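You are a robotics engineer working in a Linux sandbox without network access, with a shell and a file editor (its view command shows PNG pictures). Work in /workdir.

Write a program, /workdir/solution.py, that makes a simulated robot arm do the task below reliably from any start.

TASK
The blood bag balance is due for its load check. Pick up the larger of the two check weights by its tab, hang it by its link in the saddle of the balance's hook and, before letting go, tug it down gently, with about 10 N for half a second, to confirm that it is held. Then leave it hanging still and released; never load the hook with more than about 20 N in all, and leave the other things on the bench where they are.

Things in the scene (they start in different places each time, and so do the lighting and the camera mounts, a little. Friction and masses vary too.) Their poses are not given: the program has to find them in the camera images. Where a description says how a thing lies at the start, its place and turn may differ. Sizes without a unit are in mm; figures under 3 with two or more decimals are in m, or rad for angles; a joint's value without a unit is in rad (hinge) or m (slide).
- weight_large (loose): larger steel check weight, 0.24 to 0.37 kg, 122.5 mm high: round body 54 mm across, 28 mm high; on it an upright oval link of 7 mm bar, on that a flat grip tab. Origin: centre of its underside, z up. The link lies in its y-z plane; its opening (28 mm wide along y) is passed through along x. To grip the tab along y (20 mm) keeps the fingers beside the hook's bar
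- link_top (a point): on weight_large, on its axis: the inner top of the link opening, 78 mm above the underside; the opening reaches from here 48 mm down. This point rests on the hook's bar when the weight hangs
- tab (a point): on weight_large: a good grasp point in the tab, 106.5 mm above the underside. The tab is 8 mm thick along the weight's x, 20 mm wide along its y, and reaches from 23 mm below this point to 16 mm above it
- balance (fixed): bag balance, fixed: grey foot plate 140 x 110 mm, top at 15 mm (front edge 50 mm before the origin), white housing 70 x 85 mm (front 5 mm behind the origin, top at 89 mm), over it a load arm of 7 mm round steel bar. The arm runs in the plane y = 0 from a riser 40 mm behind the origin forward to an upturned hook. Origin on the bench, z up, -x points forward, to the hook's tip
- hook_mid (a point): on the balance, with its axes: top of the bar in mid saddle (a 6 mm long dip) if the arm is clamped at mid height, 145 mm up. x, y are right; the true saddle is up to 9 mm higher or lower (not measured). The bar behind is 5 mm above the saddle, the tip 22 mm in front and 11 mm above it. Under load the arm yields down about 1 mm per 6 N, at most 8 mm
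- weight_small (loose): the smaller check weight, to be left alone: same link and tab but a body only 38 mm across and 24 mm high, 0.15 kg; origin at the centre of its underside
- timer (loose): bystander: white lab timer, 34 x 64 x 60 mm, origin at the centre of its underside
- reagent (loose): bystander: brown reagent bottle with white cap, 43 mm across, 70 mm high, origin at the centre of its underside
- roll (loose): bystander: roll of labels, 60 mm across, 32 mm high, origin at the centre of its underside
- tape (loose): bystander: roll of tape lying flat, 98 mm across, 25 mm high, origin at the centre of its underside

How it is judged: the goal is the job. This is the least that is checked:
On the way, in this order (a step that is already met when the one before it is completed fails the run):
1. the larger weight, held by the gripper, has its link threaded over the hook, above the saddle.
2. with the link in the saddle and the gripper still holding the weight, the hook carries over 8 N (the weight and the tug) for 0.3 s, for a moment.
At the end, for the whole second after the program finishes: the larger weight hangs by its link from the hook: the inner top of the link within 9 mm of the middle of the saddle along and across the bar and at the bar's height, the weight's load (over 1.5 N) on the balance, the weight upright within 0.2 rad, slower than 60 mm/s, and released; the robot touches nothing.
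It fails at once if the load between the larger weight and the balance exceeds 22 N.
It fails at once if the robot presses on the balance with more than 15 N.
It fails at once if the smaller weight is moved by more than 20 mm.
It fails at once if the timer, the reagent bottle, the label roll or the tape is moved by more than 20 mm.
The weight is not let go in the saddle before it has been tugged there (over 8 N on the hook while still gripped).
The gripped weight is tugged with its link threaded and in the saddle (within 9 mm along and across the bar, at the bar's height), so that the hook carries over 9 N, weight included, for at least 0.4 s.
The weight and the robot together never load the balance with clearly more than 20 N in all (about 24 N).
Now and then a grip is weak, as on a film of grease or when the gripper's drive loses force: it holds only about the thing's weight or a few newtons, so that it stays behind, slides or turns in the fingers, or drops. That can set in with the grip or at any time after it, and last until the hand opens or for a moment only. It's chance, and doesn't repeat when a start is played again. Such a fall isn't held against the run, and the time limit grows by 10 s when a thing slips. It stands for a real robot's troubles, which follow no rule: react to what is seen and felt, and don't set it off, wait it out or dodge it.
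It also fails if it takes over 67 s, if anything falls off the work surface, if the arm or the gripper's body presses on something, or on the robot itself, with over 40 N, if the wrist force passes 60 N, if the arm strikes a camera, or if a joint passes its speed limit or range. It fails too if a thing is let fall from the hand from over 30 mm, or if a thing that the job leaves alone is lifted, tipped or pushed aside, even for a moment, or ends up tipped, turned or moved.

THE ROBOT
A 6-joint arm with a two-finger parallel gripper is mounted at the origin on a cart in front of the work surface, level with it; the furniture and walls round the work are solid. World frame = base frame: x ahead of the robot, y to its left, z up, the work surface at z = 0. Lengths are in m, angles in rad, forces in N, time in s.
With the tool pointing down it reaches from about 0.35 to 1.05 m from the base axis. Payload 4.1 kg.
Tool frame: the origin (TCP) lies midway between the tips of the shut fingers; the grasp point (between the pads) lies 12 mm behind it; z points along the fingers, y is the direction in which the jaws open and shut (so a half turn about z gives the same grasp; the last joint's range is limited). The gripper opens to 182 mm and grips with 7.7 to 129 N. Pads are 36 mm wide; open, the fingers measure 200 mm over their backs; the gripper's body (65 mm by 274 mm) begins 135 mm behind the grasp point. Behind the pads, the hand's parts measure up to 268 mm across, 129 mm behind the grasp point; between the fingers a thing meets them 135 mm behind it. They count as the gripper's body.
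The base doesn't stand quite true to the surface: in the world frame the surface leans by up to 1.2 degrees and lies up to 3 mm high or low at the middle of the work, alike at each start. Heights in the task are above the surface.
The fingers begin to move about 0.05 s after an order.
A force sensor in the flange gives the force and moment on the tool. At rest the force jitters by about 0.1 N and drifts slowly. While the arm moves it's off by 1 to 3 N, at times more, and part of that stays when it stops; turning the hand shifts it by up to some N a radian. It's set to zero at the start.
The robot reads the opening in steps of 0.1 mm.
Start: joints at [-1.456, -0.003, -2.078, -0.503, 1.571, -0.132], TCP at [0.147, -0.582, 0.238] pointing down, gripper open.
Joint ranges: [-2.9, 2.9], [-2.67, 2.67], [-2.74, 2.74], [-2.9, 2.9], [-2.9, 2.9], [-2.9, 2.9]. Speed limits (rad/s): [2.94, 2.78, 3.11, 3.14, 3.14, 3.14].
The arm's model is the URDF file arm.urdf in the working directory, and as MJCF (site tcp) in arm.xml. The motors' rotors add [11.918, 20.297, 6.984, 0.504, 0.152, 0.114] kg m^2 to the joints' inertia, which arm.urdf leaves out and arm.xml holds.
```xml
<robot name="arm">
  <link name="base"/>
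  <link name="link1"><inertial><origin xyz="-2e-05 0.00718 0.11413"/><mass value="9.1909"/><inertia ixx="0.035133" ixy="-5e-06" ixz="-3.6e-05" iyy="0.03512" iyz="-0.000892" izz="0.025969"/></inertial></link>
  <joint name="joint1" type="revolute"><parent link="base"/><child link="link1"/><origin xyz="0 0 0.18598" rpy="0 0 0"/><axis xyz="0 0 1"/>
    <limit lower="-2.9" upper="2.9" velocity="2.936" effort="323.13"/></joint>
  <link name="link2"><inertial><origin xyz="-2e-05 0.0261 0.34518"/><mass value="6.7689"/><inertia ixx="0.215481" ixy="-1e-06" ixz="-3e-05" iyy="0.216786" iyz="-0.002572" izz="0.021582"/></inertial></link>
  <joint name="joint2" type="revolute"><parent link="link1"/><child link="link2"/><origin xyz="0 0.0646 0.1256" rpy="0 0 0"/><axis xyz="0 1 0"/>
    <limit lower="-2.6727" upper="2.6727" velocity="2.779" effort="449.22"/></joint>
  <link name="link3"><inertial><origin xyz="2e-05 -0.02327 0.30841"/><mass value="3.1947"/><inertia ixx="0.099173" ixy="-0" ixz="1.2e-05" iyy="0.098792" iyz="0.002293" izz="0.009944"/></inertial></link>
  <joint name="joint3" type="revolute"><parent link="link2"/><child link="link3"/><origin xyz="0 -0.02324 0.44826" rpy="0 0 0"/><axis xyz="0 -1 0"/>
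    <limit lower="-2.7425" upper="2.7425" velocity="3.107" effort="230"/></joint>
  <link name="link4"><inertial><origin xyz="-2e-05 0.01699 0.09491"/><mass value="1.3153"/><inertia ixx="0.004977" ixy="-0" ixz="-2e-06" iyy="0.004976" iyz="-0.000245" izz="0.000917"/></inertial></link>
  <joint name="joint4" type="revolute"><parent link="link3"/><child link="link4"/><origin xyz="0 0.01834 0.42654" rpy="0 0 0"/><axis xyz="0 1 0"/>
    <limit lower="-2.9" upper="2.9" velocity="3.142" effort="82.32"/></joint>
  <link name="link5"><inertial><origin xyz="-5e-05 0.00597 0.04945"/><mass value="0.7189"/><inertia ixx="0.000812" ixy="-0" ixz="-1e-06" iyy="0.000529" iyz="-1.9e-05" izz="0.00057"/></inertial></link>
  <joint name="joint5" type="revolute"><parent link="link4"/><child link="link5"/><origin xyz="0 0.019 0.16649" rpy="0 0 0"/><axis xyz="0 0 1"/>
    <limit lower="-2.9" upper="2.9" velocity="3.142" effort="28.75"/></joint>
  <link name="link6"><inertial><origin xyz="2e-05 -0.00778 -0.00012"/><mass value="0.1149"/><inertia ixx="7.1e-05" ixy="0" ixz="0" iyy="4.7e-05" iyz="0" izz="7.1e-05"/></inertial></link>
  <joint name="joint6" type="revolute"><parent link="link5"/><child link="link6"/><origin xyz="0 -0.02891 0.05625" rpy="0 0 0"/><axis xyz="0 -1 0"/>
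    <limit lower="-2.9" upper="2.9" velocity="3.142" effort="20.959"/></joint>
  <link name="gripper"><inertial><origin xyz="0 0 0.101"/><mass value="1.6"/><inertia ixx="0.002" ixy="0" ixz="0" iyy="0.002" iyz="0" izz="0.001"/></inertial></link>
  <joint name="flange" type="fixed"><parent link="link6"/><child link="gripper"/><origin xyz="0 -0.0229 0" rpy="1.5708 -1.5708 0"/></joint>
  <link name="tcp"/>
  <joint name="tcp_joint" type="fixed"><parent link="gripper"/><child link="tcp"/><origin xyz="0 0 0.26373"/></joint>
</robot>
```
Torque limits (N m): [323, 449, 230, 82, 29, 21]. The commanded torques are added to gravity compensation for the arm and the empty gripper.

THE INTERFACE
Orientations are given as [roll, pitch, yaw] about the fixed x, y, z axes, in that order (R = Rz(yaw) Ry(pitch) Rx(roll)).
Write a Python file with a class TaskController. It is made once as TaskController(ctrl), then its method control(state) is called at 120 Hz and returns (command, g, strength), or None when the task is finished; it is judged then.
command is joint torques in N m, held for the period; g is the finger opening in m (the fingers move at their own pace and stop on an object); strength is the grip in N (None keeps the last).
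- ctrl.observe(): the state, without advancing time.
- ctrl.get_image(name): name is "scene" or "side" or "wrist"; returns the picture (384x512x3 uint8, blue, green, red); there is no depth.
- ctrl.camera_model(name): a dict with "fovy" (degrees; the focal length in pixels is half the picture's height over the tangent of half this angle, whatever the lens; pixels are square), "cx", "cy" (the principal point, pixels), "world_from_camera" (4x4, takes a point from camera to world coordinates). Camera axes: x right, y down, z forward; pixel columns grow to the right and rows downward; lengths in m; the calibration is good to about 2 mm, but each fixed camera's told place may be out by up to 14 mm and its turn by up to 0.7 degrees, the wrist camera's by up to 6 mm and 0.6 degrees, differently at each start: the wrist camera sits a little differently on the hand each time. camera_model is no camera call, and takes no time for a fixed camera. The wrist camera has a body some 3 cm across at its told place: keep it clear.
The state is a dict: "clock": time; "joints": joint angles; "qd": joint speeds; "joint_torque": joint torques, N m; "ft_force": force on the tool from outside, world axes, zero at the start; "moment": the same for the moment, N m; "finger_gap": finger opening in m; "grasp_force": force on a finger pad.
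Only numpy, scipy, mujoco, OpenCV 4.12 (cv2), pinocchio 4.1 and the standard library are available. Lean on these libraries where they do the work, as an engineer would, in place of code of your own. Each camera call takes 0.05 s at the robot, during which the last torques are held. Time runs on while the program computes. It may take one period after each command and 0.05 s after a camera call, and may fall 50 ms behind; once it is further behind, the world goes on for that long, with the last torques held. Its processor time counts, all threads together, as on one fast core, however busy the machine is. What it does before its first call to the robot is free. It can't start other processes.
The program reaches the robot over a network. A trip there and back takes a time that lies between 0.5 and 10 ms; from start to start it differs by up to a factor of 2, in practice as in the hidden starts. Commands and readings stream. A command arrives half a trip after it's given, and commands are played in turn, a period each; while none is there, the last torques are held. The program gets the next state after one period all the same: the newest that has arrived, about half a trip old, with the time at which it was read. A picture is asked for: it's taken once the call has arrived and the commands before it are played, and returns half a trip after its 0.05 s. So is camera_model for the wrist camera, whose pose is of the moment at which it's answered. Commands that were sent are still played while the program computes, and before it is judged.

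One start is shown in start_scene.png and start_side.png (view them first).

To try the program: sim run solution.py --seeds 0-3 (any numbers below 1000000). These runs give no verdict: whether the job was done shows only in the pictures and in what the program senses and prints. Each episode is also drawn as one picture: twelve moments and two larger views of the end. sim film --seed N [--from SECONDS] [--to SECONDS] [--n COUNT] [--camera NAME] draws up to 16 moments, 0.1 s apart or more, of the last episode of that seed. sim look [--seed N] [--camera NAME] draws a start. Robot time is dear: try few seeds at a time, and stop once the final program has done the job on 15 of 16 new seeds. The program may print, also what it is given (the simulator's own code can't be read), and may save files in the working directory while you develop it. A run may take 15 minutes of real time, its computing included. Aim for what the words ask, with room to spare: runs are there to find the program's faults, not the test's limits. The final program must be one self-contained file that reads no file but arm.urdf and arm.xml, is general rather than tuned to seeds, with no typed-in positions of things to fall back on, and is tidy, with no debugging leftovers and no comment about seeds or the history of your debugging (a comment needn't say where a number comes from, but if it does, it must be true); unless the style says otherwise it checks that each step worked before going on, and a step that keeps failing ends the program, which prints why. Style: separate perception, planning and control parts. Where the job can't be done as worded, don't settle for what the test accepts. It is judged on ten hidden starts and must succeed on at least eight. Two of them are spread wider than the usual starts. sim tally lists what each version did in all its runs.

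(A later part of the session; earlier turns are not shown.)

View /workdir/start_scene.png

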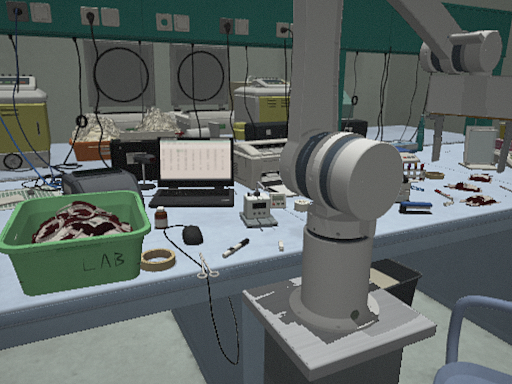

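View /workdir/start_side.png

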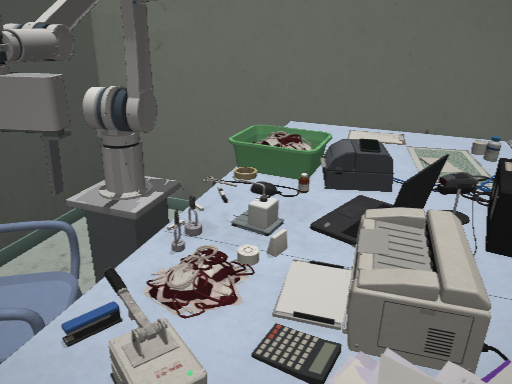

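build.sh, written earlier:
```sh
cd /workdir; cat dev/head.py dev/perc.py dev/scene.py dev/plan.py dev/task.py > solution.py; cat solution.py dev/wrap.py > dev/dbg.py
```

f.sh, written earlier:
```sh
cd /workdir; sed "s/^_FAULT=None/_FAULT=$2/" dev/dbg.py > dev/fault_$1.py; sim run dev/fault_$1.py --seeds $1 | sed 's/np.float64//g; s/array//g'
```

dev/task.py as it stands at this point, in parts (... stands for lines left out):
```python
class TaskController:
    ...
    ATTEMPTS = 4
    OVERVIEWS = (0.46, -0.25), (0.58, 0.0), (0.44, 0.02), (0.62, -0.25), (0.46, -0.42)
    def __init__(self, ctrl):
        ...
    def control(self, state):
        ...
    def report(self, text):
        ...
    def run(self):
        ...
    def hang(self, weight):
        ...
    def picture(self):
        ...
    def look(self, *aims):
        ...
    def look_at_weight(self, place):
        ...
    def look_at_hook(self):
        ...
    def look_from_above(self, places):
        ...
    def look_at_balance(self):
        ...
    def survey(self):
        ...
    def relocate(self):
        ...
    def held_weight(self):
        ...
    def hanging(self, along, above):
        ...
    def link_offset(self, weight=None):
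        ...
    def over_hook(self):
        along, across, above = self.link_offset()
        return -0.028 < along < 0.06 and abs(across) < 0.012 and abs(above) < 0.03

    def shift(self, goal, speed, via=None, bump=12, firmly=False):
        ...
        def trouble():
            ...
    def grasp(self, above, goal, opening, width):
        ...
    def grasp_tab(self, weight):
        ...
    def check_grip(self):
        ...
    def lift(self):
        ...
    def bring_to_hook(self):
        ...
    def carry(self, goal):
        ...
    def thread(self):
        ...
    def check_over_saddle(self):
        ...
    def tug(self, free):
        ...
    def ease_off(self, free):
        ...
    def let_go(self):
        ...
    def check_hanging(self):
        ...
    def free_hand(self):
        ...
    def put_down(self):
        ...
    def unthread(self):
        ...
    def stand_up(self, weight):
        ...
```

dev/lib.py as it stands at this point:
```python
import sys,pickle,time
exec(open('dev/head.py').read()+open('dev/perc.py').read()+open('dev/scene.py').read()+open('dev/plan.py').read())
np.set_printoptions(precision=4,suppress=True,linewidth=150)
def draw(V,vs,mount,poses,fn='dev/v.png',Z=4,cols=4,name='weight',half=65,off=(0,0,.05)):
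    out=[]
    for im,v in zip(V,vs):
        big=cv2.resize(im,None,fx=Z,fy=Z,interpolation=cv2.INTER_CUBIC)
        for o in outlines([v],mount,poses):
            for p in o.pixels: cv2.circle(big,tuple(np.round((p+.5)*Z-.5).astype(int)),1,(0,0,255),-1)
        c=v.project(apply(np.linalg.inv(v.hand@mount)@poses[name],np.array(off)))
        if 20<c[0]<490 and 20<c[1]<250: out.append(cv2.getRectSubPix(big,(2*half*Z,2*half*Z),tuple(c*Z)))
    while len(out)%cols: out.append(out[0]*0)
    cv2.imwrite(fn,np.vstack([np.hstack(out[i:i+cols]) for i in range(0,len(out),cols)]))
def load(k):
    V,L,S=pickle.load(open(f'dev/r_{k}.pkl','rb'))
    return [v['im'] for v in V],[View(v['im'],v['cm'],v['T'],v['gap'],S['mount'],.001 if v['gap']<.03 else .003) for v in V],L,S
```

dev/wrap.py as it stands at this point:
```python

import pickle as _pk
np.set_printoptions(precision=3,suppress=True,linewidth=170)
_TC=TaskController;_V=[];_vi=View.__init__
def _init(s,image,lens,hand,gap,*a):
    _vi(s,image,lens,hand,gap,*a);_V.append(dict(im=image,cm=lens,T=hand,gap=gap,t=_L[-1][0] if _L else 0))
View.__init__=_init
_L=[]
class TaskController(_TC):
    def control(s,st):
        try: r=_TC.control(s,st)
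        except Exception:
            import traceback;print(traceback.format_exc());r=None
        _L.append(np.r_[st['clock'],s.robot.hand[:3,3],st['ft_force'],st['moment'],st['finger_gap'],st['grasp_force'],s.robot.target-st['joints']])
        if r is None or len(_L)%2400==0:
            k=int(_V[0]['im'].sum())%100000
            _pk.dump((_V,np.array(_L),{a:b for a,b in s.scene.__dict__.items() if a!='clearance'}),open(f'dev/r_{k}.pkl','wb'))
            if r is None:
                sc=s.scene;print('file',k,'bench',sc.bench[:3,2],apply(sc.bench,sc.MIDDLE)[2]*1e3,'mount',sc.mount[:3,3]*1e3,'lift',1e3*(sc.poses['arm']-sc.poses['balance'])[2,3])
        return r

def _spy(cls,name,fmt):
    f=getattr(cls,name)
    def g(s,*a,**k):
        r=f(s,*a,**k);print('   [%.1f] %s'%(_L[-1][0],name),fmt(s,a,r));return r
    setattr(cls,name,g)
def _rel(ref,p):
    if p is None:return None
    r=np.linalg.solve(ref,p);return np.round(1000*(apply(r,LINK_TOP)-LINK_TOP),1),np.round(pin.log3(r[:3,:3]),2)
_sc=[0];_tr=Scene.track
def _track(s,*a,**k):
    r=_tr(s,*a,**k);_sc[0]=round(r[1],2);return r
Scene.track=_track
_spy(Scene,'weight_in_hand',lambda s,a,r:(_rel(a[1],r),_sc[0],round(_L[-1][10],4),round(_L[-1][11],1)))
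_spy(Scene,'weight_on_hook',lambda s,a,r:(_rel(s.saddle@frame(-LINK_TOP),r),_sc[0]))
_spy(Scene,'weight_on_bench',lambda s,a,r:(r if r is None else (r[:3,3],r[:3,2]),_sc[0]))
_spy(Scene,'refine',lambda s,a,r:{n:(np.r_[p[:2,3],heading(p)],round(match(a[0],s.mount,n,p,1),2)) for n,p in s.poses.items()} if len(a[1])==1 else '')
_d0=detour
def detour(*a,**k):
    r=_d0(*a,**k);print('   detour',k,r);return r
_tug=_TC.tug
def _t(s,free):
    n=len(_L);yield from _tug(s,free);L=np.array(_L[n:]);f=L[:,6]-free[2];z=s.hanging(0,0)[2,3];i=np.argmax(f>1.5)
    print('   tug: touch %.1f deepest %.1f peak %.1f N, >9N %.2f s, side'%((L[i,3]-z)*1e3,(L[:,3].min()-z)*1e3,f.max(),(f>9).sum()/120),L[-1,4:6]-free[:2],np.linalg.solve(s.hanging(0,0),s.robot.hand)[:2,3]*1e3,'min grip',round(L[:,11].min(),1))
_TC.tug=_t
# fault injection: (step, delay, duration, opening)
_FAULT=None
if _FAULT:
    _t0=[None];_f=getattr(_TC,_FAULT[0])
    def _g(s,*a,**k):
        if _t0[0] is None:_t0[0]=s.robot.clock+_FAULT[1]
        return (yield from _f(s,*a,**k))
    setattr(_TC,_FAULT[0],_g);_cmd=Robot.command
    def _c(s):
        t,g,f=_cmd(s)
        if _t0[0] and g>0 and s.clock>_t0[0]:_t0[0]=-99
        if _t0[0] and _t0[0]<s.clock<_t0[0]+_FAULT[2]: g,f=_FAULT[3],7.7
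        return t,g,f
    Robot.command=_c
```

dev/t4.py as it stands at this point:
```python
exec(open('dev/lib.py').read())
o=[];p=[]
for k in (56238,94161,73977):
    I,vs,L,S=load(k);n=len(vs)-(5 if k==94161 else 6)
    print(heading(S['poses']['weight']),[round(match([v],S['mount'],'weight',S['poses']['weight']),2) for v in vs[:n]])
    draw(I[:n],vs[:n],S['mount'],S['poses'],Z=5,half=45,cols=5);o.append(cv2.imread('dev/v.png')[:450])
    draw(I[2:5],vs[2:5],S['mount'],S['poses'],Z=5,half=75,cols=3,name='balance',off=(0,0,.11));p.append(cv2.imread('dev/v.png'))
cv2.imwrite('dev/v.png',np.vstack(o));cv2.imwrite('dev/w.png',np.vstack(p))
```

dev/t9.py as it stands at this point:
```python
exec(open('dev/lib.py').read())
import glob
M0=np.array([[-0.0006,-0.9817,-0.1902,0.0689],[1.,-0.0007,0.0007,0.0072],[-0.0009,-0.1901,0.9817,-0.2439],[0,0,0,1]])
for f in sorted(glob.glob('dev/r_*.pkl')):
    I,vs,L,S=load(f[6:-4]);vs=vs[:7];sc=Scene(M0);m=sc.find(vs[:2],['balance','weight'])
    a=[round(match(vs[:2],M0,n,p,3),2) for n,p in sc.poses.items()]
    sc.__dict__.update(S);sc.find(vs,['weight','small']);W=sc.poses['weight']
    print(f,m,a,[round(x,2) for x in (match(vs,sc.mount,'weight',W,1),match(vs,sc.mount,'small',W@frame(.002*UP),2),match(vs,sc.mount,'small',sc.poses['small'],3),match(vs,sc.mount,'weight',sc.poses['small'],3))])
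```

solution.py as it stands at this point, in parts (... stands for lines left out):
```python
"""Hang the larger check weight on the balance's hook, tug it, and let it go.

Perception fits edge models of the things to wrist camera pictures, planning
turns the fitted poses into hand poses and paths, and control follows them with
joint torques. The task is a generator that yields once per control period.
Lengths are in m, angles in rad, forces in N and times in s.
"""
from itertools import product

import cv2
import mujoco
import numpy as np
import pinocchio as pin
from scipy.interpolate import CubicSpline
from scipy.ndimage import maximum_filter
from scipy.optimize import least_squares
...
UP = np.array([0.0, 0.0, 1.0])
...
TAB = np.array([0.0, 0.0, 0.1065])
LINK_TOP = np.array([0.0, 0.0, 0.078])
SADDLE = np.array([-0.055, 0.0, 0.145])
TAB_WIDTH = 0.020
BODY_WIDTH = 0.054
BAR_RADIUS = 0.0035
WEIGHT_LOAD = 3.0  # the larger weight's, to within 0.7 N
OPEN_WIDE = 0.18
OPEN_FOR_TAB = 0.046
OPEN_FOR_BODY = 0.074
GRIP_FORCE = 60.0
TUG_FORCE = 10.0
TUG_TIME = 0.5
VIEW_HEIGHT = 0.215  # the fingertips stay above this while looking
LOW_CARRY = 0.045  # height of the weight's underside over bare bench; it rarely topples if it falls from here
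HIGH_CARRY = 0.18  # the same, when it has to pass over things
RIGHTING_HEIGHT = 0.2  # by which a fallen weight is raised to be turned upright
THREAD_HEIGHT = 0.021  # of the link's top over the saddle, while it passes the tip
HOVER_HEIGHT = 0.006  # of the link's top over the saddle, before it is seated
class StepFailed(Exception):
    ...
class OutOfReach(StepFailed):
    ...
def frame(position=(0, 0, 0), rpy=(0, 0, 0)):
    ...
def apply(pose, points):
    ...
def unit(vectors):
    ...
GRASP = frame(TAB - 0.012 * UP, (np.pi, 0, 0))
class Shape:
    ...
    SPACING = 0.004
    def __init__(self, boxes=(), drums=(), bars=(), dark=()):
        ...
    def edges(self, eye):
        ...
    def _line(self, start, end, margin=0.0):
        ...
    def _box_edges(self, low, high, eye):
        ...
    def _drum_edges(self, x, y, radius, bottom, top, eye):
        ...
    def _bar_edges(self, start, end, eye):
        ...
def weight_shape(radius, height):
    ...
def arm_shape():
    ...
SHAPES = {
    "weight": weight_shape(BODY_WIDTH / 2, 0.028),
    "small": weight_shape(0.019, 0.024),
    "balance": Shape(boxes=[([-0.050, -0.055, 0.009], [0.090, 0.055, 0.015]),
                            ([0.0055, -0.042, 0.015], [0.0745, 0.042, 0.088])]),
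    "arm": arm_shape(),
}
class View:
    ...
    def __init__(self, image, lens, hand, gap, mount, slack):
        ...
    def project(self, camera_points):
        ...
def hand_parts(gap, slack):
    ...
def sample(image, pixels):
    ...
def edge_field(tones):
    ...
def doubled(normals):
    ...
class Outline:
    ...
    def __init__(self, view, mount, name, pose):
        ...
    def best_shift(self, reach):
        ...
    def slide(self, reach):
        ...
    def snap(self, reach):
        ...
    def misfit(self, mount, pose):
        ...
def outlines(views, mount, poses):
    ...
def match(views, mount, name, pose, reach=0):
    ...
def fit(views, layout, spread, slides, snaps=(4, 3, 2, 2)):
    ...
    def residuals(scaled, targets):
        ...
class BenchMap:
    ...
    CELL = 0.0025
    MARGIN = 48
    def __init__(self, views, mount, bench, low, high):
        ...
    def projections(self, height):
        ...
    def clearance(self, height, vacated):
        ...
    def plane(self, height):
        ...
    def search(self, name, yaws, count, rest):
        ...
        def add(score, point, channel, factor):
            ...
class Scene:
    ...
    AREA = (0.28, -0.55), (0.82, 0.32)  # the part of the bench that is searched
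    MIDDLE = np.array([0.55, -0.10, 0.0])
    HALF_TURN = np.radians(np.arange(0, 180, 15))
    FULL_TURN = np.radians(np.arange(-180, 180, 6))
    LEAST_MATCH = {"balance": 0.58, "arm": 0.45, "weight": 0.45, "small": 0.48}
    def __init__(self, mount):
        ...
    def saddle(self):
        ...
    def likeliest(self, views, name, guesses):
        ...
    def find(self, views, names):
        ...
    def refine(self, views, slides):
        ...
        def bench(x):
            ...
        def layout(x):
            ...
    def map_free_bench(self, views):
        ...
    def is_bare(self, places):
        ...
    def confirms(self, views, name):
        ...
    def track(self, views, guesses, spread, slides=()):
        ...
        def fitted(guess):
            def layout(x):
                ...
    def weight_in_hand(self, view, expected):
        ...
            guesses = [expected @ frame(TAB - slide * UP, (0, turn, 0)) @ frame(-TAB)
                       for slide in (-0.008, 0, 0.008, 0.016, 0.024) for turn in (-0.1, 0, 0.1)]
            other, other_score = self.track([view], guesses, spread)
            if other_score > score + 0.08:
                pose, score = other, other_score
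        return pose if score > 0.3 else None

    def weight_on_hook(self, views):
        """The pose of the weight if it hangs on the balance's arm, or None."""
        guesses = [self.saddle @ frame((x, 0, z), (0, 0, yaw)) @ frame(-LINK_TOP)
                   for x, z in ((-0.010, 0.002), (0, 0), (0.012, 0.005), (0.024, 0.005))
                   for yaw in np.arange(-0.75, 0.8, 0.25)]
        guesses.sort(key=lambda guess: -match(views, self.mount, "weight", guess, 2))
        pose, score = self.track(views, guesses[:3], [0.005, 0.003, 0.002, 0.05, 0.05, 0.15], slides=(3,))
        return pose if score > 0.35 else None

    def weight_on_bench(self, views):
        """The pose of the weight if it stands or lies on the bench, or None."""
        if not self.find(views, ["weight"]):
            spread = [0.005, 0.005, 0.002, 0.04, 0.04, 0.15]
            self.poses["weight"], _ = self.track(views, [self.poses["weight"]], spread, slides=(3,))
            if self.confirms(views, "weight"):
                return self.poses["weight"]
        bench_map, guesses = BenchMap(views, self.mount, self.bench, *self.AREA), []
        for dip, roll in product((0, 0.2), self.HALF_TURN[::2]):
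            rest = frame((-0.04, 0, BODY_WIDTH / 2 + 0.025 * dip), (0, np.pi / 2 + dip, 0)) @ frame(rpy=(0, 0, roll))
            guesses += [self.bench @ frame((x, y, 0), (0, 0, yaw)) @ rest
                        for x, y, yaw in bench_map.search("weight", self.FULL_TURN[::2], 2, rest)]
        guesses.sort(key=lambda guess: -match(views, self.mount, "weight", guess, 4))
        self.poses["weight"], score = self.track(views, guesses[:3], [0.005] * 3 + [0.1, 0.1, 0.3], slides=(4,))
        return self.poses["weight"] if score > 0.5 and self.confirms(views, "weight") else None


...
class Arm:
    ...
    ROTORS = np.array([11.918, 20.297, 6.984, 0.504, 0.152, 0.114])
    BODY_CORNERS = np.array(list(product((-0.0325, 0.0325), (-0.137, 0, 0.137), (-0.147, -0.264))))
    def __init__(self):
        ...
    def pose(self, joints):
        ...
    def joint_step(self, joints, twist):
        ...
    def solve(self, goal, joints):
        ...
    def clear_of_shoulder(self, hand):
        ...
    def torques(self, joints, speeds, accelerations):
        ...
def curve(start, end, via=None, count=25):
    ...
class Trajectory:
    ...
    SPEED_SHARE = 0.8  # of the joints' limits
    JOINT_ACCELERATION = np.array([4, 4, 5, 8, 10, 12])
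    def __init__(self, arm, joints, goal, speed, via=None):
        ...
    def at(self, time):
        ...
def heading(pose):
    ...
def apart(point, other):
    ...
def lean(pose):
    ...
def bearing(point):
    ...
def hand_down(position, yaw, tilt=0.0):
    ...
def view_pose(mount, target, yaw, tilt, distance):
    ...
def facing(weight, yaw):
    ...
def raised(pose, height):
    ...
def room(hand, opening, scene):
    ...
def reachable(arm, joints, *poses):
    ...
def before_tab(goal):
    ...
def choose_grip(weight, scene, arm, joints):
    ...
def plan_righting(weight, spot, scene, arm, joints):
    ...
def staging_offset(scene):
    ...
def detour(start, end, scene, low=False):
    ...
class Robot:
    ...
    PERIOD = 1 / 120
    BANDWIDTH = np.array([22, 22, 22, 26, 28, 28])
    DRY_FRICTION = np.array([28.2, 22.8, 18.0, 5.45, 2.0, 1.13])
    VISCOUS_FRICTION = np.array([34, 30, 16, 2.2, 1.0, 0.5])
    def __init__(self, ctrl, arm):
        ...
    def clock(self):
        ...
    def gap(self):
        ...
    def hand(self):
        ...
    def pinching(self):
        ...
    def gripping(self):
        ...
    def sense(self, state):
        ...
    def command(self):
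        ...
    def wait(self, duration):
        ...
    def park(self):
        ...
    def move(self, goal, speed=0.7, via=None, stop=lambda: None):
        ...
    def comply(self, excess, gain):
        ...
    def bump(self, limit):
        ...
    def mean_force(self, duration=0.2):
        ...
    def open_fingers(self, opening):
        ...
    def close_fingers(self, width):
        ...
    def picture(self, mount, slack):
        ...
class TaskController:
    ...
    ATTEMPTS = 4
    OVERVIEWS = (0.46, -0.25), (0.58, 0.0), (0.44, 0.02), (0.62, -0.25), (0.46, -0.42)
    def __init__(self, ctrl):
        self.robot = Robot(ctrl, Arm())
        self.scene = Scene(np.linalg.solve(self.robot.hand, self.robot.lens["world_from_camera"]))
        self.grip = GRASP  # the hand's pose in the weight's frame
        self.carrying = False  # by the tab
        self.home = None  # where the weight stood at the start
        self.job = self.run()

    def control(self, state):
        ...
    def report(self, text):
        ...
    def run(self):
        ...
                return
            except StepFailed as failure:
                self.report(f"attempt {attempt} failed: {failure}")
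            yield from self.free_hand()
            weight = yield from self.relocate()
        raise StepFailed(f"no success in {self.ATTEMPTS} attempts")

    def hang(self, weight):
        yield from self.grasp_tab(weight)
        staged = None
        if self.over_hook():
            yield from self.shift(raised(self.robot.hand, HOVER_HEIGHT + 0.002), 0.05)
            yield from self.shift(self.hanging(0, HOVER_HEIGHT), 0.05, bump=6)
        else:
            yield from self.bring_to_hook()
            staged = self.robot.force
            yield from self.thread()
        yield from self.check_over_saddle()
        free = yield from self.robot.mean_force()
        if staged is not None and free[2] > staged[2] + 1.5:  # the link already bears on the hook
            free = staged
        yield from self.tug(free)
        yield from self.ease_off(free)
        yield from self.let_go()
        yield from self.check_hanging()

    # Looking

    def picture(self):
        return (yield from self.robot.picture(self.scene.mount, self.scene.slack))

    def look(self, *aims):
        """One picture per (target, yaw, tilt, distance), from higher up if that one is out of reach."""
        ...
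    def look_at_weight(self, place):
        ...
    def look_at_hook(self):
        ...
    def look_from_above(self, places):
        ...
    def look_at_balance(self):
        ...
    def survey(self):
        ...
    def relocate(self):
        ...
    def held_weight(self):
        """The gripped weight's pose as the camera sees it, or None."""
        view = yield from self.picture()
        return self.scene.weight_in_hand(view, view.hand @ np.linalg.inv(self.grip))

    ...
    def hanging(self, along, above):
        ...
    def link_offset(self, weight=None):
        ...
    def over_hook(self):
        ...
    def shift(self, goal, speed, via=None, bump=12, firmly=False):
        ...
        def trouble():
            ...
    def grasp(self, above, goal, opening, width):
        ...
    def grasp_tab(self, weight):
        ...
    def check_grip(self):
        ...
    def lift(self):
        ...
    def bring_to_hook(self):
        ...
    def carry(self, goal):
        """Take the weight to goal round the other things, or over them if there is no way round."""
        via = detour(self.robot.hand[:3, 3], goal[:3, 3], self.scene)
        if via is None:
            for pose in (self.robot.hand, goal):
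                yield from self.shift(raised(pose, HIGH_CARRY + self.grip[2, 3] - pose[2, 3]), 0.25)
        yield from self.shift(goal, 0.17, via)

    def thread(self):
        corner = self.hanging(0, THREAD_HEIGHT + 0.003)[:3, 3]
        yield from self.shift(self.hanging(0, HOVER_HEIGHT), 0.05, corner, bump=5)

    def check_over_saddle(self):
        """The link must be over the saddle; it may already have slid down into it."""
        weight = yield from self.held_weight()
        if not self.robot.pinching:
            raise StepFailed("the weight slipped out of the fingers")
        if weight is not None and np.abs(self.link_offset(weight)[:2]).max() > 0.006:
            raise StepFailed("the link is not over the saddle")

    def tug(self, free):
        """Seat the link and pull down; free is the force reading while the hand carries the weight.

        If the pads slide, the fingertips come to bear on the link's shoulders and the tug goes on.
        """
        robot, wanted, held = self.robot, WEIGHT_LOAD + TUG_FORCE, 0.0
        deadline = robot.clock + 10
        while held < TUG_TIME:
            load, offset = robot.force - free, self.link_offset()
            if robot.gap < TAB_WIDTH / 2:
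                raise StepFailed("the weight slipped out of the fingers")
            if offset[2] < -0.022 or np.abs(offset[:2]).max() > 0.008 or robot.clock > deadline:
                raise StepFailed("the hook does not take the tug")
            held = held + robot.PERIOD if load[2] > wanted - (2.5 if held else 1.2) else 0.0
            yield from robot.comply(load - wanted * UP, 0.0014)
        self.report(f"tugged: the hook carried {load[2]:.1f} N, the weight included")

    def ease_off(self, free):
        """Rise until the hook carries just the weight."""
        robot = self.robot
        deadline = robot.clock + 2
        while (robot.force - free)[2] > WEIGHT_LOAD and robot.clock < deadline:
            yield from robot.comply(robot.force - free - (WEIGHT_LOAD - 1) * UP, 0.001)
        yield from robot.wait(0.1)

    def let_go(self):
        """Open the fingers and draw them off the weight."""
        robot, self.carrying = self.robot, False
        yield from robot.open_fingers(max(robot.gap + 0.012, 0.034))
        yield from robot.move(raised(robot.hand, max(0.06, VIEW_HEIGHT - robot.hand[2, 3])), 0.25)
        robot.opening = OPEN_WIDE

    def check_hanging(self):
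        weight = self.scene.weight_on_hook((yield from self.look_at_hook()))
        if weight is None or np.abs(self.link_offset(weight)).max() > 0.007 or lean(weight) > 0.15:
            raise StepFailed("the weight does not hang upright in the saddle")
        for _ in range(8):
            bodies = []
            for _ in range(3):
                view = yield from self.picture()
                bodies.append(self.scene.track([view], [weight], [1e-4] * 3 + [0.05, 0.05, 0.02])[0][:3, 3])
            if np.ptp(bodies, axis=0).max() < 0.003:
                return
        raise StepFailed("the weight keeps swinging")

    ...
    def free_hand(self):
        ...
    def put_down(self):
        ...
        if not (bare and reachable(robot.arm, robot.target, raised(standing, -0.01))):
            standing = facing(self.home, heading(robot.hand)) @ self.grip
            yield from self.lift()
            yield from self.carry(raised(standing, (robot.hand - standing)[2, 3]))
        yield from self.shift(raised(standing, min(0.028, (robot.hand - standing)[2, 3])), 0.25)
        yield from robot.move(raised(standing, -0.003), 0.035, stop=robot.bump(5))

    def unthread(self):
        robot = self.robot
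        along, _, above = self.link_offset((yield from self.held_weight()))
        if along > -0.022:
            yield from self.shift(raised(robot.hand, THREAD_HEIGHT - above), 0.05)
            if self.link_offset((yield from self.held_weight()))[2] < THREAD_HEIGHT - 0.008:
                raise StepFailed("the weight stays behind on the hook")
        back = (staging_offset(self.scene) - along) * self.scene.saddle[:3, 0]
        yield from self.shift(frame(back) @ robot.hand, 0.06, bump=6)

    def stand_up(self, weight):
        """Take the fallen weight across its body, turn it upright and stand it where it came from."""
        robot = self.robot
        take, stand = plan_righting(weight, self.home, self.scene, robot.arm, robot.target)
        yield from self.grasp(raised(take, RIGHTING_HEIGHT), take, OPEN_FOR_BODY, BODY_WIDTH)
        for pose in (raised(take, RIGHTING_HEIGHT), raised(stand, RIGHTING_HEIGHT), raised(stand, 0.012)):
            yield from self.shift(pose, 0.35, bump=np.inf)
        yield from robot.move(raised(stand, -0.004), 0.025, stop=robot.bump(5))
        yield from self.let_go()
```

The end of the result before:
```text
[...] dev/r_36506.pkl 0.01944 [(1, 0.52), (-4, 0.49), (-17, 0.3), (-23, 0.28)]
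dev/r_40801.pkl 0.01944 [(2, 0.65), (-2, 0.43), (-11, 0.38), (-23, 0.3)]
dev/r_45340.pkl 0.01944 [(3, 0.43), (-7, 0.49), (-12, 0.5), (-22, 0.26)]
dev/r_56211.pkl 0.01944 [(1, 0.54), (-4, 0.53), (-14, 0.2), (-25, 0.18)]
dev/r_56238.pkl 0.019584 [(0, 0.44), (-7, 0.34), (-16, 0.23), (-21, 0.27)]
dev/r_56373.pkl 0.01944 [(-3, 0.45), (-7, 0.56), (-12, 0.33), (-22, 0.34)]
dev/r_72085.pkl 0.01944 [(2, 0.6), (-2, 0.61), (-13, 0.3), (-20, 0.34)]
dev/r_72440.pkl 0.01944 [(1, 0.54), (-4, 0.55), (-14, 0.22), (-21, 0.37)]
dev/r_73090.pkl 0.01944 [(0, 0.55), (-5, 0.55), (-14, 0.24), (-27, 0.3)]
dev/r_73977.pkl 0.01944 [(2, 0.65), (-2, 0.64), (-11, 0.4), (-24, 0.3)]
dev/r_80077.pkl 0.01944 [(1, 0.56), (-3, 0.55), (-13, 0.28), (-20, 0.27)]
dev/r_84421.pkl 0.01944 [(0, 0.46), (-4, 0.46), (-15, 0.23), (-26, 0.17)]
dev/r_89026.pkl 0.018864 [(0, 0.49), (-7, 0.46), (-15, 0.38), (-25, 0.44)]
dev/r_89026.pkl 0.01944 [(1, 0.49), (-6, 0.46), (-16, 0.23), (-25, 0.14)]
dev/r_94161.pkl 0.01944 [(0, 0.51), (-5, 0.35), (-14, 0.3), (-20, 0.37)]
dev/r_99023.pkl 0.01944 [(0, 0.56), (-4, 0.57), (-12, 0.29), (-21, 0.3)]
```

```bash
cd /workdir && sh dev/build.sh; awk 'length>120' solution.py; sh dev/f.sh 14 "('thread',1.2,0.07,0.0205)" | tail -9; sim run solution.py --seeds 200-207
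```

```text
       [20.6] weight_in_hand ((([1.4, 0.3, 2.1]), ([ 0.  ,  0.05, -0.01])), 0.49, (0.0193), (19.3))
    21.9 s: while putting the weight down: the weight met something
       [24.5] weight_on_hook (None, 0.28)
       [24.5] weight_on_bench (None, 0.34)
       [29.2] weight_on_bench (None, 0.35)
    29.3 s: giving up: the weight is not to be found again
    file 89026 bench [0.005 0.008 1.   ] -3.043319871729882 mount [  71.055    5.587 -242.061] lift -3.8290405866321295
seed 14 drawn, picture: /workdir/pics/film_29_14.png
1 run
seed 200: ran (29.48 s, 2.24 s of it while the program computed)
  peaks (forces smoothed over 0.04 s; joint_speed as a share of its limit): {'wrist_N': 10.08, 'joint_speed': 0.8}
  printed:
    23.5 s: tugged: the hook carried 13.1 N, the weight included
    28.2 s: done: the weight was tugged and hangs still in the saddle
seed 201: ran (29.65 s, 2.82 s of it while the program computed)
  peaks (forces smoothed over 0.04 s; joint_speed as a share of its limit): {'wrist_N': 9.81, 'joint_speed': 0.8}
  printed:
    23.8 s: tugged: the hook carried 12.9 N, the weight included
    28.4 s: done: the weight was tugged and hangs still in the saddle
seed 202: ran (29.17 s, 2.12 s of it while the program computed)
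  peaks (forces smoothed over 0.04 s; joint_speed as a share of its limit): {'wrist_N': 9.79, 'joint_speed': 0.8}
  printed:
    23.7 s: tugged: the hook carried 13.0 N, the weight included
    27.9 s: done: the weight was tugged and hangs still in the saddle
seed 203: ran (31.62 s, 2.94 s of it while the program computed)
  peaks (forces smoothed over 0.04 s; joint_speed as a share of its limit): {'wrist_N': 9.79, 'joint_speed': 0.8}
  printed:
    25.5 s: tugged: the hook carried 12.9 N, the weight included
    30.3 s: done: the weight was tugged and hangs still in the saddle
seed 204: ran (29.77 s, 2.4 s of it while the program computed)
  peaks (forces smoothed over 0.04 s; joint_speed as a share of its limit): {'wrist_N': 10.19, 'joint_speed': 0.79}
  printed:
    23.7 s: tugged: the hook carried 12.9 N, the weight included
    28.5 s: done: the weight was tugged and hangs still in the saddle
seed 205: ran (29.24 s, 2.2 s of it while the program computed)
  peaks (forces smoothed over 0.04 s; joint_speed as a share of its limit): {'wrist_N': 10.77, 'joint_speed': 0.8}
  printed:
    23.3 s: tugged: the hook carried 13.6 N, the weight included
    27.9 s: done: the weight was tugged and hangs still in the saddle
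seed 206: ran (31.37 s, 2.09 s of it while the program computed)
  peaks (forces smoothed over 0.04 s; joint_speed as a share of its limit): {'wrist_N': 9.76, 'joint_speed': 0.8}
  printed:
    25.4 s: tugged: the hook carried 13.1 N, the weight included
    30.1 s: done: the weight was tugged and hangs still in the saddle
seed 207: ran (29.92 s, 2.18 s of it while the program computed)
  peaks (forces smoothed over 0.04 s; joint_speed as a share of its limit): {'wrist_N': 9.79, 'joint_speed': 0.8}
  printed:
    24.2 s: tugged: the hook carried 12.9 N, the weight included
    28.6 s: done: the weight was tugged and hangs still in the saddle
seed 200 drawn, picture: /workdir/pics/film_37_200.png
seed 201 drawn, picture: /workdir/pics/film_37_201.png
seed 202 drawn, picture: /workdir/pics/film_37_202.png
seed 203 drawn, picture: /workdir/pics/film_37_203.png
seed 204 drawn, picture: /workdir/pics/film_37_204.png
seed 205 drawn, picture: /workdir/pics/film_37_205.png
seed 206 drawn, picture: /workdir/pics/film_37_206.png
seed 207 drawn, picture: /workdir/pics/film_37_207.png
8 run
```

```bash
cd /workdir && sim film --seed 14 --from 19 --to 23 --n 16 --camera wrist; python - <<'E'
import pickle,numpy as np,cv2
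np.set_printoptions(precision=2,suppress=True,linewidth=170)
V,L,S=pickle.load(open('dev/r_89026.pkl','rb'));A=np.linalg.inv(S['poses']['arm'])
L[:,1:4]=(L[:,1:4]@A[:3,:3].T+A[:3,3]-[-.055,0,.145+.0165])*1e3;L[:,10]*=1e3
i=np.searchsorted(L[:,0],19.3);print(L[i:i+300:5][:,[0,1,2,3,4,5,6,10,11]])
cv2.imwrite('dev/v.png',np.hstack([v['im'][:270] for v in V[-8:-4]]))
E
```

View /workdir/dev/v.png

View /workdir/pics/part_3_14.png

```text
picture: /workdir/pics/part_3_14.png
[[ 19.3   -4.2    0.27  20.85   0.87   0.07  -3.85  19.44  60.  ]
 [ 19.34  -3.04   0.29  20.82   0.28   0.48  -3.78  19.44  60.  ]
 [ 19.38  -2.09   0.29  20.82   0.84   0.21  -3.93  19.87   7.69]
 [ 19.43  -1.29   0.24  20.89   0.54   0.16  -0.02  20.16   0.  ]
 [ 19.47  -0.58   0.13  21.07   0.51   0.49   0.14  20.3    0.  ]
 [ 19.51   0.05  -0.07  21.42   1.79   1.21  11.97  17.86  37.44]
 [ 19.55  -0.    -0.04  21.32   0.22   1.03  10.41  17.28  61.34]
 [ 19.59   0.01  -0.05  21.36   0.13   1.53  10.69  17.28  60.41]
 [ 19.63   0.03  -0.08  21.4   -0.34   0.97  12.11  17.28  60.12]
 [ 20.1   -0.09   0.02  21.23   0.37   0.26   0.02  19.3   19.35]
 [ 20.14  -0.08  -0.    21.25   0.27   0.53   0.32  19.3   19.34]
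 [ 20.18  -0.08   0.01  21.24   0.11   0.34   0.38  19.3   19.21]
 [ 20.23  -0.09   0.01  21.18   0.55   0.09   0.76  19.3   19.17]
 [ 20.27  -0.12   0.04  20.96  -0.28   0.62   1.2   19.3   19.23]
 [ 20.31   0.16  -0.16  21.02  -0.08   0.67   1.06  19.3   19.28]
 [ 20.35   0.29  -0.28  20.98   0.74   0.12   1.2   19.3   19.28]
 [ 20.39   0.15  -0.17  20.79  -0.49   0.65   1.37  19.3   19.27]
 [ 20.43   0.17  -0.17  20.8   -0.1    0.49   1.3   19.3   19.24]
 [ 20.48   0.16  -0.19  20.8    0.32   0.04   1.38  19.3   19.23]
 [ 20.52   0.17  -0.17  20.8   -0.09   0.44   1.37  19.3   19.24]
 [ 20.56   0.16  -0.17  20.78   0.46   0.45   1.35  19.3   19.26]
 [ 21.02   0.16  -0.18  20.8    0.12   0.47   1.02  19.3   19.25]
 [ 21.07   0.16  -0.17  20.79   0.16   0.48   0.85  19.3   19.25]
 [ 21.11   0.05  -0.1   20.67   0.85   0.71   2.09  19.3   19.25]
 [ 21.15  -0.26   0.16  20.39   0.62   0.55   1.73  19.3   19.25]
 [ 21.19  -0.7    0.39  20.25   0.8    1.42   1.16  19.3   19.25]
 [ 21.23  -1.33   0.31  20.27   0.94   1.04   1.34  19.3   19.25]
 [ 21.27  -2.15   0.16  20.32   1.08   0.74   0.47  19.3   19.24]
 [ 21.32  -3.13   0.04  20.4    2.16   1.12  -0.6   19.3   19.25]
 [ 21.36  -4.29  -0.1   20.5    1.98   0.96  -0.99  19.3   19.25]
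 [ 21.4   -5.63  -0.21  20.62   1.7    0.96  -2.31  19.3   19.25]
 [ 21.44  -7.2   -0.31  20.75   3.07   0.79  -0.82  19.3   19.25]
 [ 21.48  -9.24  -0.15  20.61   2.25   1.06  -1.17  19.3   19.25]
 [ 21.52 -11.38  -0.05  20.56   3.     0.31  -1.19  19.3   19.25]
 [ 21.57 -13.64  -0.01  20.54   2.55   0.93  -2.2   19.3   19.25]
 [ 21.61 -15.94  -0.02  20.58   3.23   1.95  -1.39  19.15  19.28]
 [ 21.65 -18.29  -0.05  20.64   2.97   1.47  -1.42  19.15  19.23]
 [ 21.69 -20.7   -0.08  20.71   3.81   0.94  -0.66  18.29  49.59]
 [ 21.73 -23.09  -0.17  20.83   4.08   2.21  -0.02  18.    62.55]
 [ 21.77 -25.46  -0.28  20.98   4.49   1.87   1.37  18.14  59.42]
 [ 21.82 -27.77  -0.39  21.15   5.18   2.08   1.54  18.14  60.12]
 [ 21.86 -29.74  -0.48  21.3    1.18   0.32  -0.44  18.    59.97]
 [ 21.9  -29.71  -0.5   21.08   4.49   0.76   0.05  18.    60.02]
 [ 21.94 -29.63  -0.47  21.08   7.41   2.31   0.9   18.    60.01]
 [ 21.98 -29.68  -0.48  21.03   5.07   2.64   1.25  20.02   3.26]
 [ 22.02 -29.96  -0.35  20.81   0.64   0.64   0.24  26.5    0.  ]
 [ 22.07 -30.05  -0.26  20.71   0.74   0.15  -0.72  30.82   0.  ]
 [ 22.11 -30.08  -0.24  20.68   0.29   0.66  -1.31  32.69   0.  ]
 [ 22.15 -30.27  -0.1   21.32   0.61   0.29  -3.64  33.41   0.  ]
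 [ 22.19 -30.41  -0.01  24.71   0.65   0.64  -3.44  33.84   0.  ]
 [ 22.23 -30.46  -0.04  31.2   -0.2    0.77  -3.14  33.84   0.  ]
 [ 22.27 -30.43  -0.18  40.25   0.57   0.    -1.76  33.98   0.  ]
 [ 22.32 -30.41  -0.31  50.63   1.32   0.29  -0.35  33.98   0.  ]
 [ 22.36 -30.4   -0.44  60.96   0.97  -0.15   1.79  33.98   0.  ]
 [ 22.4  -30.42  -0.53  69.82   0.95   1.     2.15  33.98   0.  ]
 [ 22.44 -30.45  -0.58  76.2    0.54   0.91   2.2   33.98   0.  ]
 [ 22.48 -30.49  -0.59  79.6    0.63   0.56   2.2   33.98   0.  ]
 [ 22.52 -30.54  -0.56  80.46   0.67   0.4    0.88  33.98   0.  ]
 [ 22.57 -30.56  -0.54  80.42   0.5    0.62  -0.31  33.98   0.  ]
 [ 22.61 -30.57  -0.53  80.4    0.86   0.44  -0.98  33.98   0.  ]]
```

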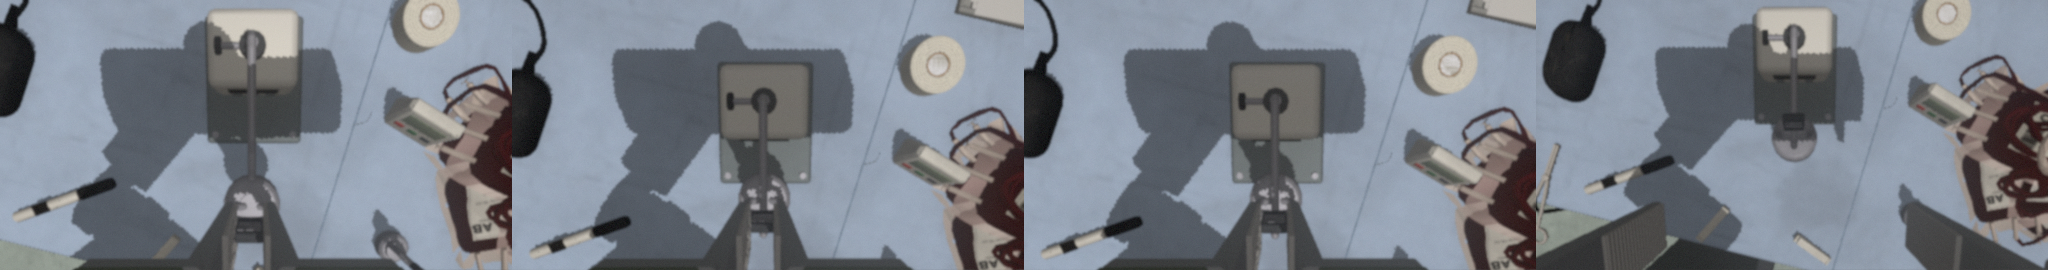

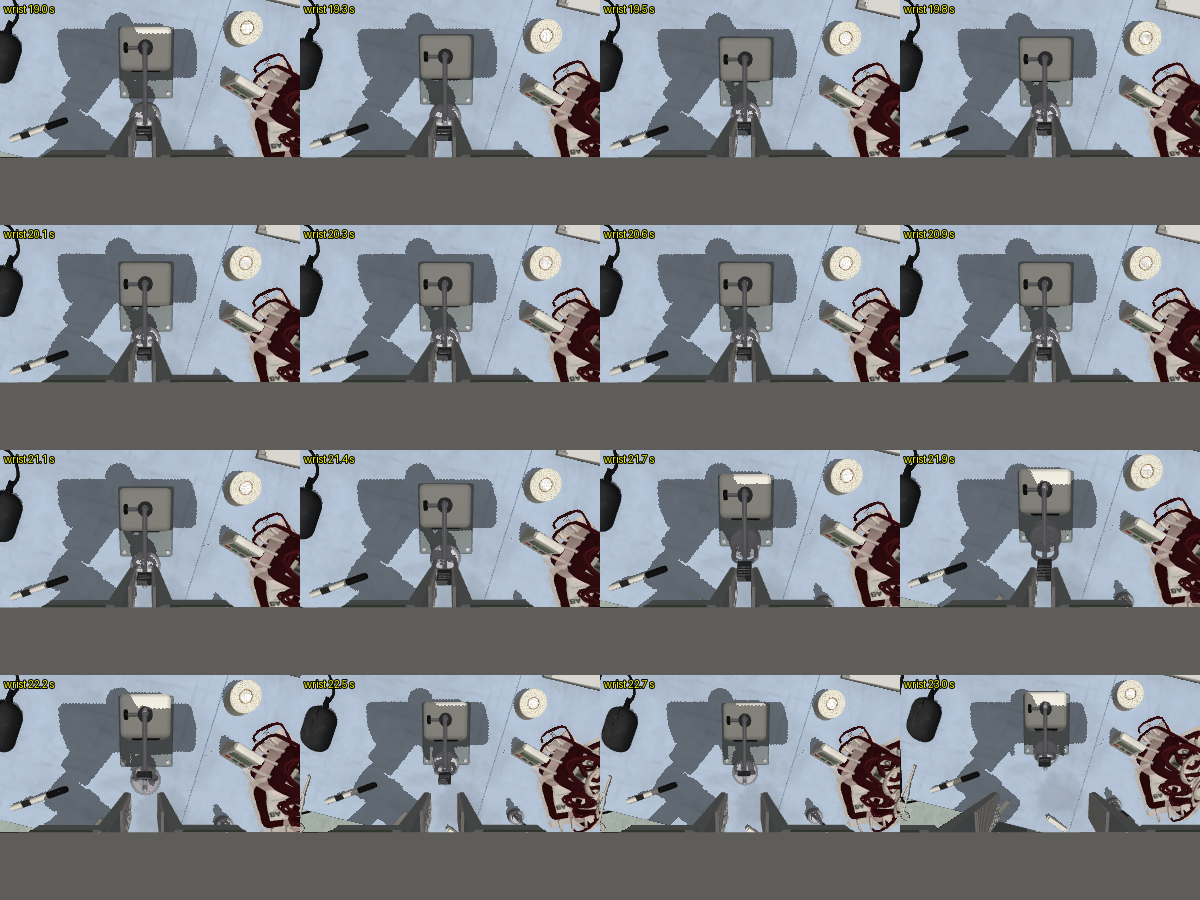

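```bash
cd /workdir && python - <<'E'
def rep(f,*pairs):
    s=open(f).read()
    for a,b in pairs:
        assert a in s,(f,a)
        s=s.replace(a,b)
    open(f,'w').write(s)
def between(f,a,b,new):
    s=open(f).read();i=s.index(a);j=s.index(b,i);open(f,'w').write(s[:i]+new+s[j:])
T='dev/task.py'
between(T,'    def hang(self','    # Looking','''    def hang(self, weight):
        robot = self.robot
        yield from self.grasp_tab(weight)
        self.free = robot.force - WEIGHT_LOAD * UP
        if self.over_hook():
            yield from self.shift(raised(robot.hand, HOVER_HEIGHT + 0.002), 0.05)
            yield from self.shift(self.hanging(0, HOVER_HEIGHT), 0.05, bump=6)
        else:
            yield from self.bring_to_hook()
            self.free = robot.force
            yield from self.thread()
        yield from self.check_over_saddle()
        hovering = yield from robot.mean_force()
        if hovering[2] < self.free[2] + 1.5:  # else the link already bears on the hook
            self.free = hovering
        yield from self.tug()
        yield from self.rest_on_hook()
        yield from self.let_go()
        yield from self.check_hanging()

''')
between(T,'    def thread(self','    def check_over_saddle','''    def thread(self):
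        """Pass the link over the tip, then lower it until it hovers or, if it has slid, touches."""
        robot = self.robot
        try:
            yield from self.shift(self.hanging(0, THREAD_HEIGHT), 0.06, bump=5)
        except StepFailed:
            if not (robot.pinching and self.past_tip()):
                raise
            yield from self.shift(self.hanging(0, THREAD_HEIGHT + 0.002), 0.04, bump=np.inf)
        yield from robot.move(self.hanging(0, HOVER_HEIGHT), 0.03, stop=robot.bump(3))

''')
between(T,'    def ease_off','    def let_go','''    def rest_on_hook(self):
        """Rise or sink until the hook carries just the weight."""
        robot, settled = self.robot, 0.0
        deadline = robot.clock + 5
        while settled < 0.15:
            excess = robot.force - self.free - WEIGHT_LOAD * UP
            if robot.clock > deadline or self.link_offset()[2] < -0.025:
                raise StepFailed("the weight does not come to rest on the hook")
            settled = settled + robot.PERIOD if abs(excess[2]) < 1 else 0.0
            yield from robot.comply(excess, 0.0014)
        yield from robot.wait(0.1)

''')
between(T,'    def unthread','    def stand_up','''    def unthread(self):
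        robot = self.robot
        if self.past_tip():
            with suppress(StepFailed):  # the link may have missed the hook
                yield from self.rest_on_hook()
            yield from self.shift(raised(robot.hand, THREAD_HEIGHT), 0.05)
            if ((yield from robot.mean_force()) - self.free)[2] > 1.2:
                raise StepFailed("the weight stays behind on the hook")
        back = (self.staging - self.link_offset()[0]) * self.scene.saddle[:3, 0]
        yield from self.shift(frame(back) @ robot.hand, 0.06, bump=12)

''')
rep(T,("0.06, bump=12)","0.06)"),('''    def tug(self, free):
        """Seat the link and pull down; free is the force reading while the hand carries the weight.
''','''    def tug(self):
        """Seat the link and pull down.
'''),("robot.force - free,","robot.force - self.free,"),
("        self.home = None","        self.free = None  # the force reading while the hand alone carries the weight\n        self.home = None"),
('''        return -0.028 < along < 0.06 and abs(across) < 0.012 and abs(above) < 0.03
''','''        return -0.028 < along < 0.06 and abs(across) < 0.012 and abs(above) < 0.035

    def past_tip(self):
        return self.link_offset()[0] > -0.018
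'''),
('''                view = yield from self.picture()
                bodies.append(self.scene.track([view], [weight], [1e-4] * 3 + [0.05, 0.05, 0.02])[0][:3, 3])
''','''                bodies.append(self.scene.swung((yield from self.picture()), weight)[0][:3, 3])
'''))
rep('dev/head.py',("from itertools","from contextlib import suppress\nfrom itertools"))
between('dev/scene.py','    def weight_on_hook','    def weight_on_bench','''    def swung(self, view, hanging):
        """The pose in one picture of a weight that may be swinging about the given pose, and its match."""
        guesses = [hanging @ frame(LINK_TOP, (0, swing, 0)) @ frame(-LINK_TOP) for swing in np.linspace(-0.5, 0.5, 11)]
        return self.track([view], [self.likeliest([view], "weight", guesses)[0]], [0.001] * 3 + [0.05, 0.05, 0.05])

    def weight_on_hook(self, views):
        """The pose in which the weight hangs on the balance's arm, or about which it swings, or None."""
        guesses = [self.saddle @ frame((x, 0, z), (0, 0, yaw)) @ frame(-LINK_TOP)
                   for x, z in ((-0.010, 0.002), (0, 0), (0.012, 0.005), (0.024, 0.005))
                   for yaw in np.arange(-0.75, 0.8, 0.25)]
        guesses.sort(key=lambda guess: -match(views, self.mount, "weight", guess, 2))
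        pose, score = self.track(views, guesses[:3], [0.005, 0.003, 0.002, 0.05, 0.05, 0.15], slides=(3,))
        if score > 0.38:
            return pose
        pose = self.saddle @ frame(-LINK_TOP)
        return pose if np.mean([self.swung(view, pose)[1] for view in views]) > 0.35 else None

''')
rep('dev/wrap.py',("def _t(s,free):\n    n=len(_L);yield from _tug(s,free);","def _t(s):\n    n=len(_L);yield from _tug(s);free=s.free;"))
E
cat > dev/t12.py <<'E'
exec(open('dev/lib.py').read())
import glob
for f in sorted(glob.glob('dev/r_*.pkl')):
    I,vs,L,S=load(f[6:-4]);sc=Scene(S['mount']);sc.__dict__.update(S);P=sc.saddle@frame(-LINK_TOP)
    empty=[round(sc.swung(v,P)[1],2) for v in vs[2:5]]
    if '89026' in f: print('swinging',[round(sc.swung(v,P)[1],2) for v in vs[10:12]],len(vs));continue
    if len(vs)<15: continue
    w=sc.weight_on_hook(vs[-5:-3])
    if w is None: print(f,None);continue
    r=[sc.swung(v,w) for v in vs[-3:]];print(f,'empty hook',empty,'hung',[round(x[1],2) for x in r],np.ptp([x[0][:3,3] for x in r],axis=0).max().round(4))
E
python dev/t12.py; sh dev/build.sh; awk 'length>120' solution.py; sh dev/f.sh 14 "('thread',1.2,0.07,0.0205)" | tail -11
sh dev/f.sh 16 "None;_o=_TC.check_over_saddle;_n=[]\ndef _x(s):\n    yield from _o(s)\n    if not _n: _n.append(1);raise StepFailed('injected')\n_TC.check_over_saddle=_x" | tail -18
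```

```text
dev/r_13560.pkl empty hook [0.04, -0.03, 0.03] hung [0.62, 0.61, 0.62] 0.0006
dev/r_14120.pkl empty hook [0.06, -0.02, 0.05] hung [0.53, 0.54, 0.54] 0.0002
dev/r_20017.pkl empty hook [-0.01, -0.08, 0.08] hung [0.72, 0.72, 0.72] 0.0002
dev/r_21567.pkl empty hook [-0.03, -0.09, 0.05] hung [0.47, 0.5, 0.48] 0.0006
dev/r_23993.pkl empty hook [0.01, -0.12, 0.04] hung [0.5, 0.44, 0.46] 0.0015
dev/r_32438.pkl empty hook [-0.01, 0.01, 0.03] hung [0.5, 0.52, 0.52] 0.0004
dev/r_32996.pkl empty hook [0.04, -0.07, -0.01] hung [0.5, 0.51, 0.51] 0.0003
dev/r_36506.pkl empty hook [0.01, -0.05, 0.04] hung [0.53, 0.54, 0.54] 0.0002
dev/r_40801.pkl empty hook [0.04, -0.1, -0.02] hung [0.59, 0.58, 0.57] 0.0005
dev/r_45340.pkl empty hook [0.04, -0.02, 0.01] hung [0.62, 0.61, 0.59] 0.0012
dev/r_56211.pkl empty hook [0.02, -0.05, 0.0] hung [0.58, 0.61, 0.6] 0.0007
dev/r_56373.pkl empty hook [-0.03, 0.07, 0.07] hung [0.55, 0.56, 0.57] 0.0002
dev/r_72085.pkl empty hook [0.05, -0.0, 0.0] hung [0.68, 0.68, 0.67] 0.0004
dev/r_72440.pkl empty hook [-0.0, 0.07, -0.01] hung [0.5, 0.5, 0.52] 0.001
dev/r_73090.pkl empty hook [0.03, -0.03, 0.03] hung [0.48, 0.49, 0.49] 0.0002
dev/r_80077.pkl empty hook [0.04, 0.13, 0.06] hung [0.6, 0.59, 0.6] 0.0002
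dev/r_84421.pkl empty hook [0.08, -0.09, 0.01] hung [0.5, 0.5, 0.49] 0.0006
swinging [0.48, 0.63] 16
dev/r_99023.pkl empty hook [0.06, -0.08, 0.04] hung [0.69, 0.69, 0.7] 0.0004
       [17.2] weight_in_hand ((([-0.8,  0.4, -1.3]), ([ 0.  ,  0.01, -0.  ])), 0.79, (0.0194), (60.0))
       detour {} [ 0.443 -0.133  0.174]
       [18.2] weight_in_hand ((([-0.8, -0.1, -0.9]), ([0.  , 0.01, 0.  ])), 0.71, (0.0194), (60.0))
       [20.4] weight_in_hand ((([ 1. , -0.2, -1.1]), ([-0.  ,  0.04,  0.02])), 0.5, (0.0171), (60.0))
    21.6 s: tugged: the hook carried 13.6 N, the weight included
       tug: touch 22.4 deepest 21.7 peak 13.7 N, >9N 0.57 s, side [ 0.031 -0.196] [0.145 0.184] min grip 60.0
       [25.0] weight_on_hook ((([-0.8, -0.3, -2.3]), ([ 0.01, -0.01, -0.01])), 0.55)
    25.6 s: done: the weight was tugged and hangs still in the saddle
    file 89026 bench [0.005 0.008 1.   ] -2.510154322942529 mount [  71.475    5.971 -242.47 ] lift -4.007933131572486
seed 14 drawn, picture: /workdir/pics/film_38_14.png
1 run
       detour {'low': True} [ 0.454 -0.182  0.16 ]
       [15.6] weight_in_hand ((([0.9, 0.3, 5.2]), ([ 0.  ,  0.01, -0.07])), 0.71, (0.0196), (46.0))
       [17.2] weight_in_hand ((([0.3, 0.3, 2.6]), ([0.  , 0.  , 0.01])), 0.63, (0.0196), (46.0))
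       [19.8] weight_in_hand ((([0.6, 0.2, 4.3]), ([0.  , 0.  , 0.03])), 0.55, (0.0196), (46.0))
    19.9 s: attempt 1 failed: injected
       [32.6] weight_on_bench ((([ 0.469, -0.102, -0.002]), ([0.008, 0.014, 1.   ])), 0.76)
       detour {'low': True} [ 0.47 -0.1   0.16]
       [36.2] weight_in_hand ((([0.8, 0.4, 2.7]), ([ 0.  ,  0.01, -0.07])), 0.66, (0.0194), (60.0))
       detour {} [ 0.47  -0.1    0.183]
       [36.8] weight_in_hand ((([0.4, 0.3, 1.8]), ([ 0.  ,  0.01, -0.03])), 0.67, (0.0194), (60.0))
       [39.4] weight_in_hand ((([0.3, 0.2, 2.1]), ([0.  , 0.  , 0.04])), 0.5, (0.0194), (60.0))
    41.7 s: tugged: the hook carried 12.9 N, the weight included
       tug: touch -2.1 deepest -3.2 peak 14.2 N, >9N 0.62 s, side [-0.922 -0.286] [0.303 0.116] min grip 60.0
       [45.3] weight_on_hook ((([-0. , -0.3,  0.1]), ([-0.  , -0.01, -0.08])), 0.48)
    46.0 s: done: the weight was tugged and hangs still in the saddle
    file 64436 bench [0.012 0.01  1.   ] -2.890416700065695 mount [  70.793    9.575 -239.753] lift 5.335862462992529
seed 16 drawn, picture: /workdir/pics/film_39_16.png
1 run
```

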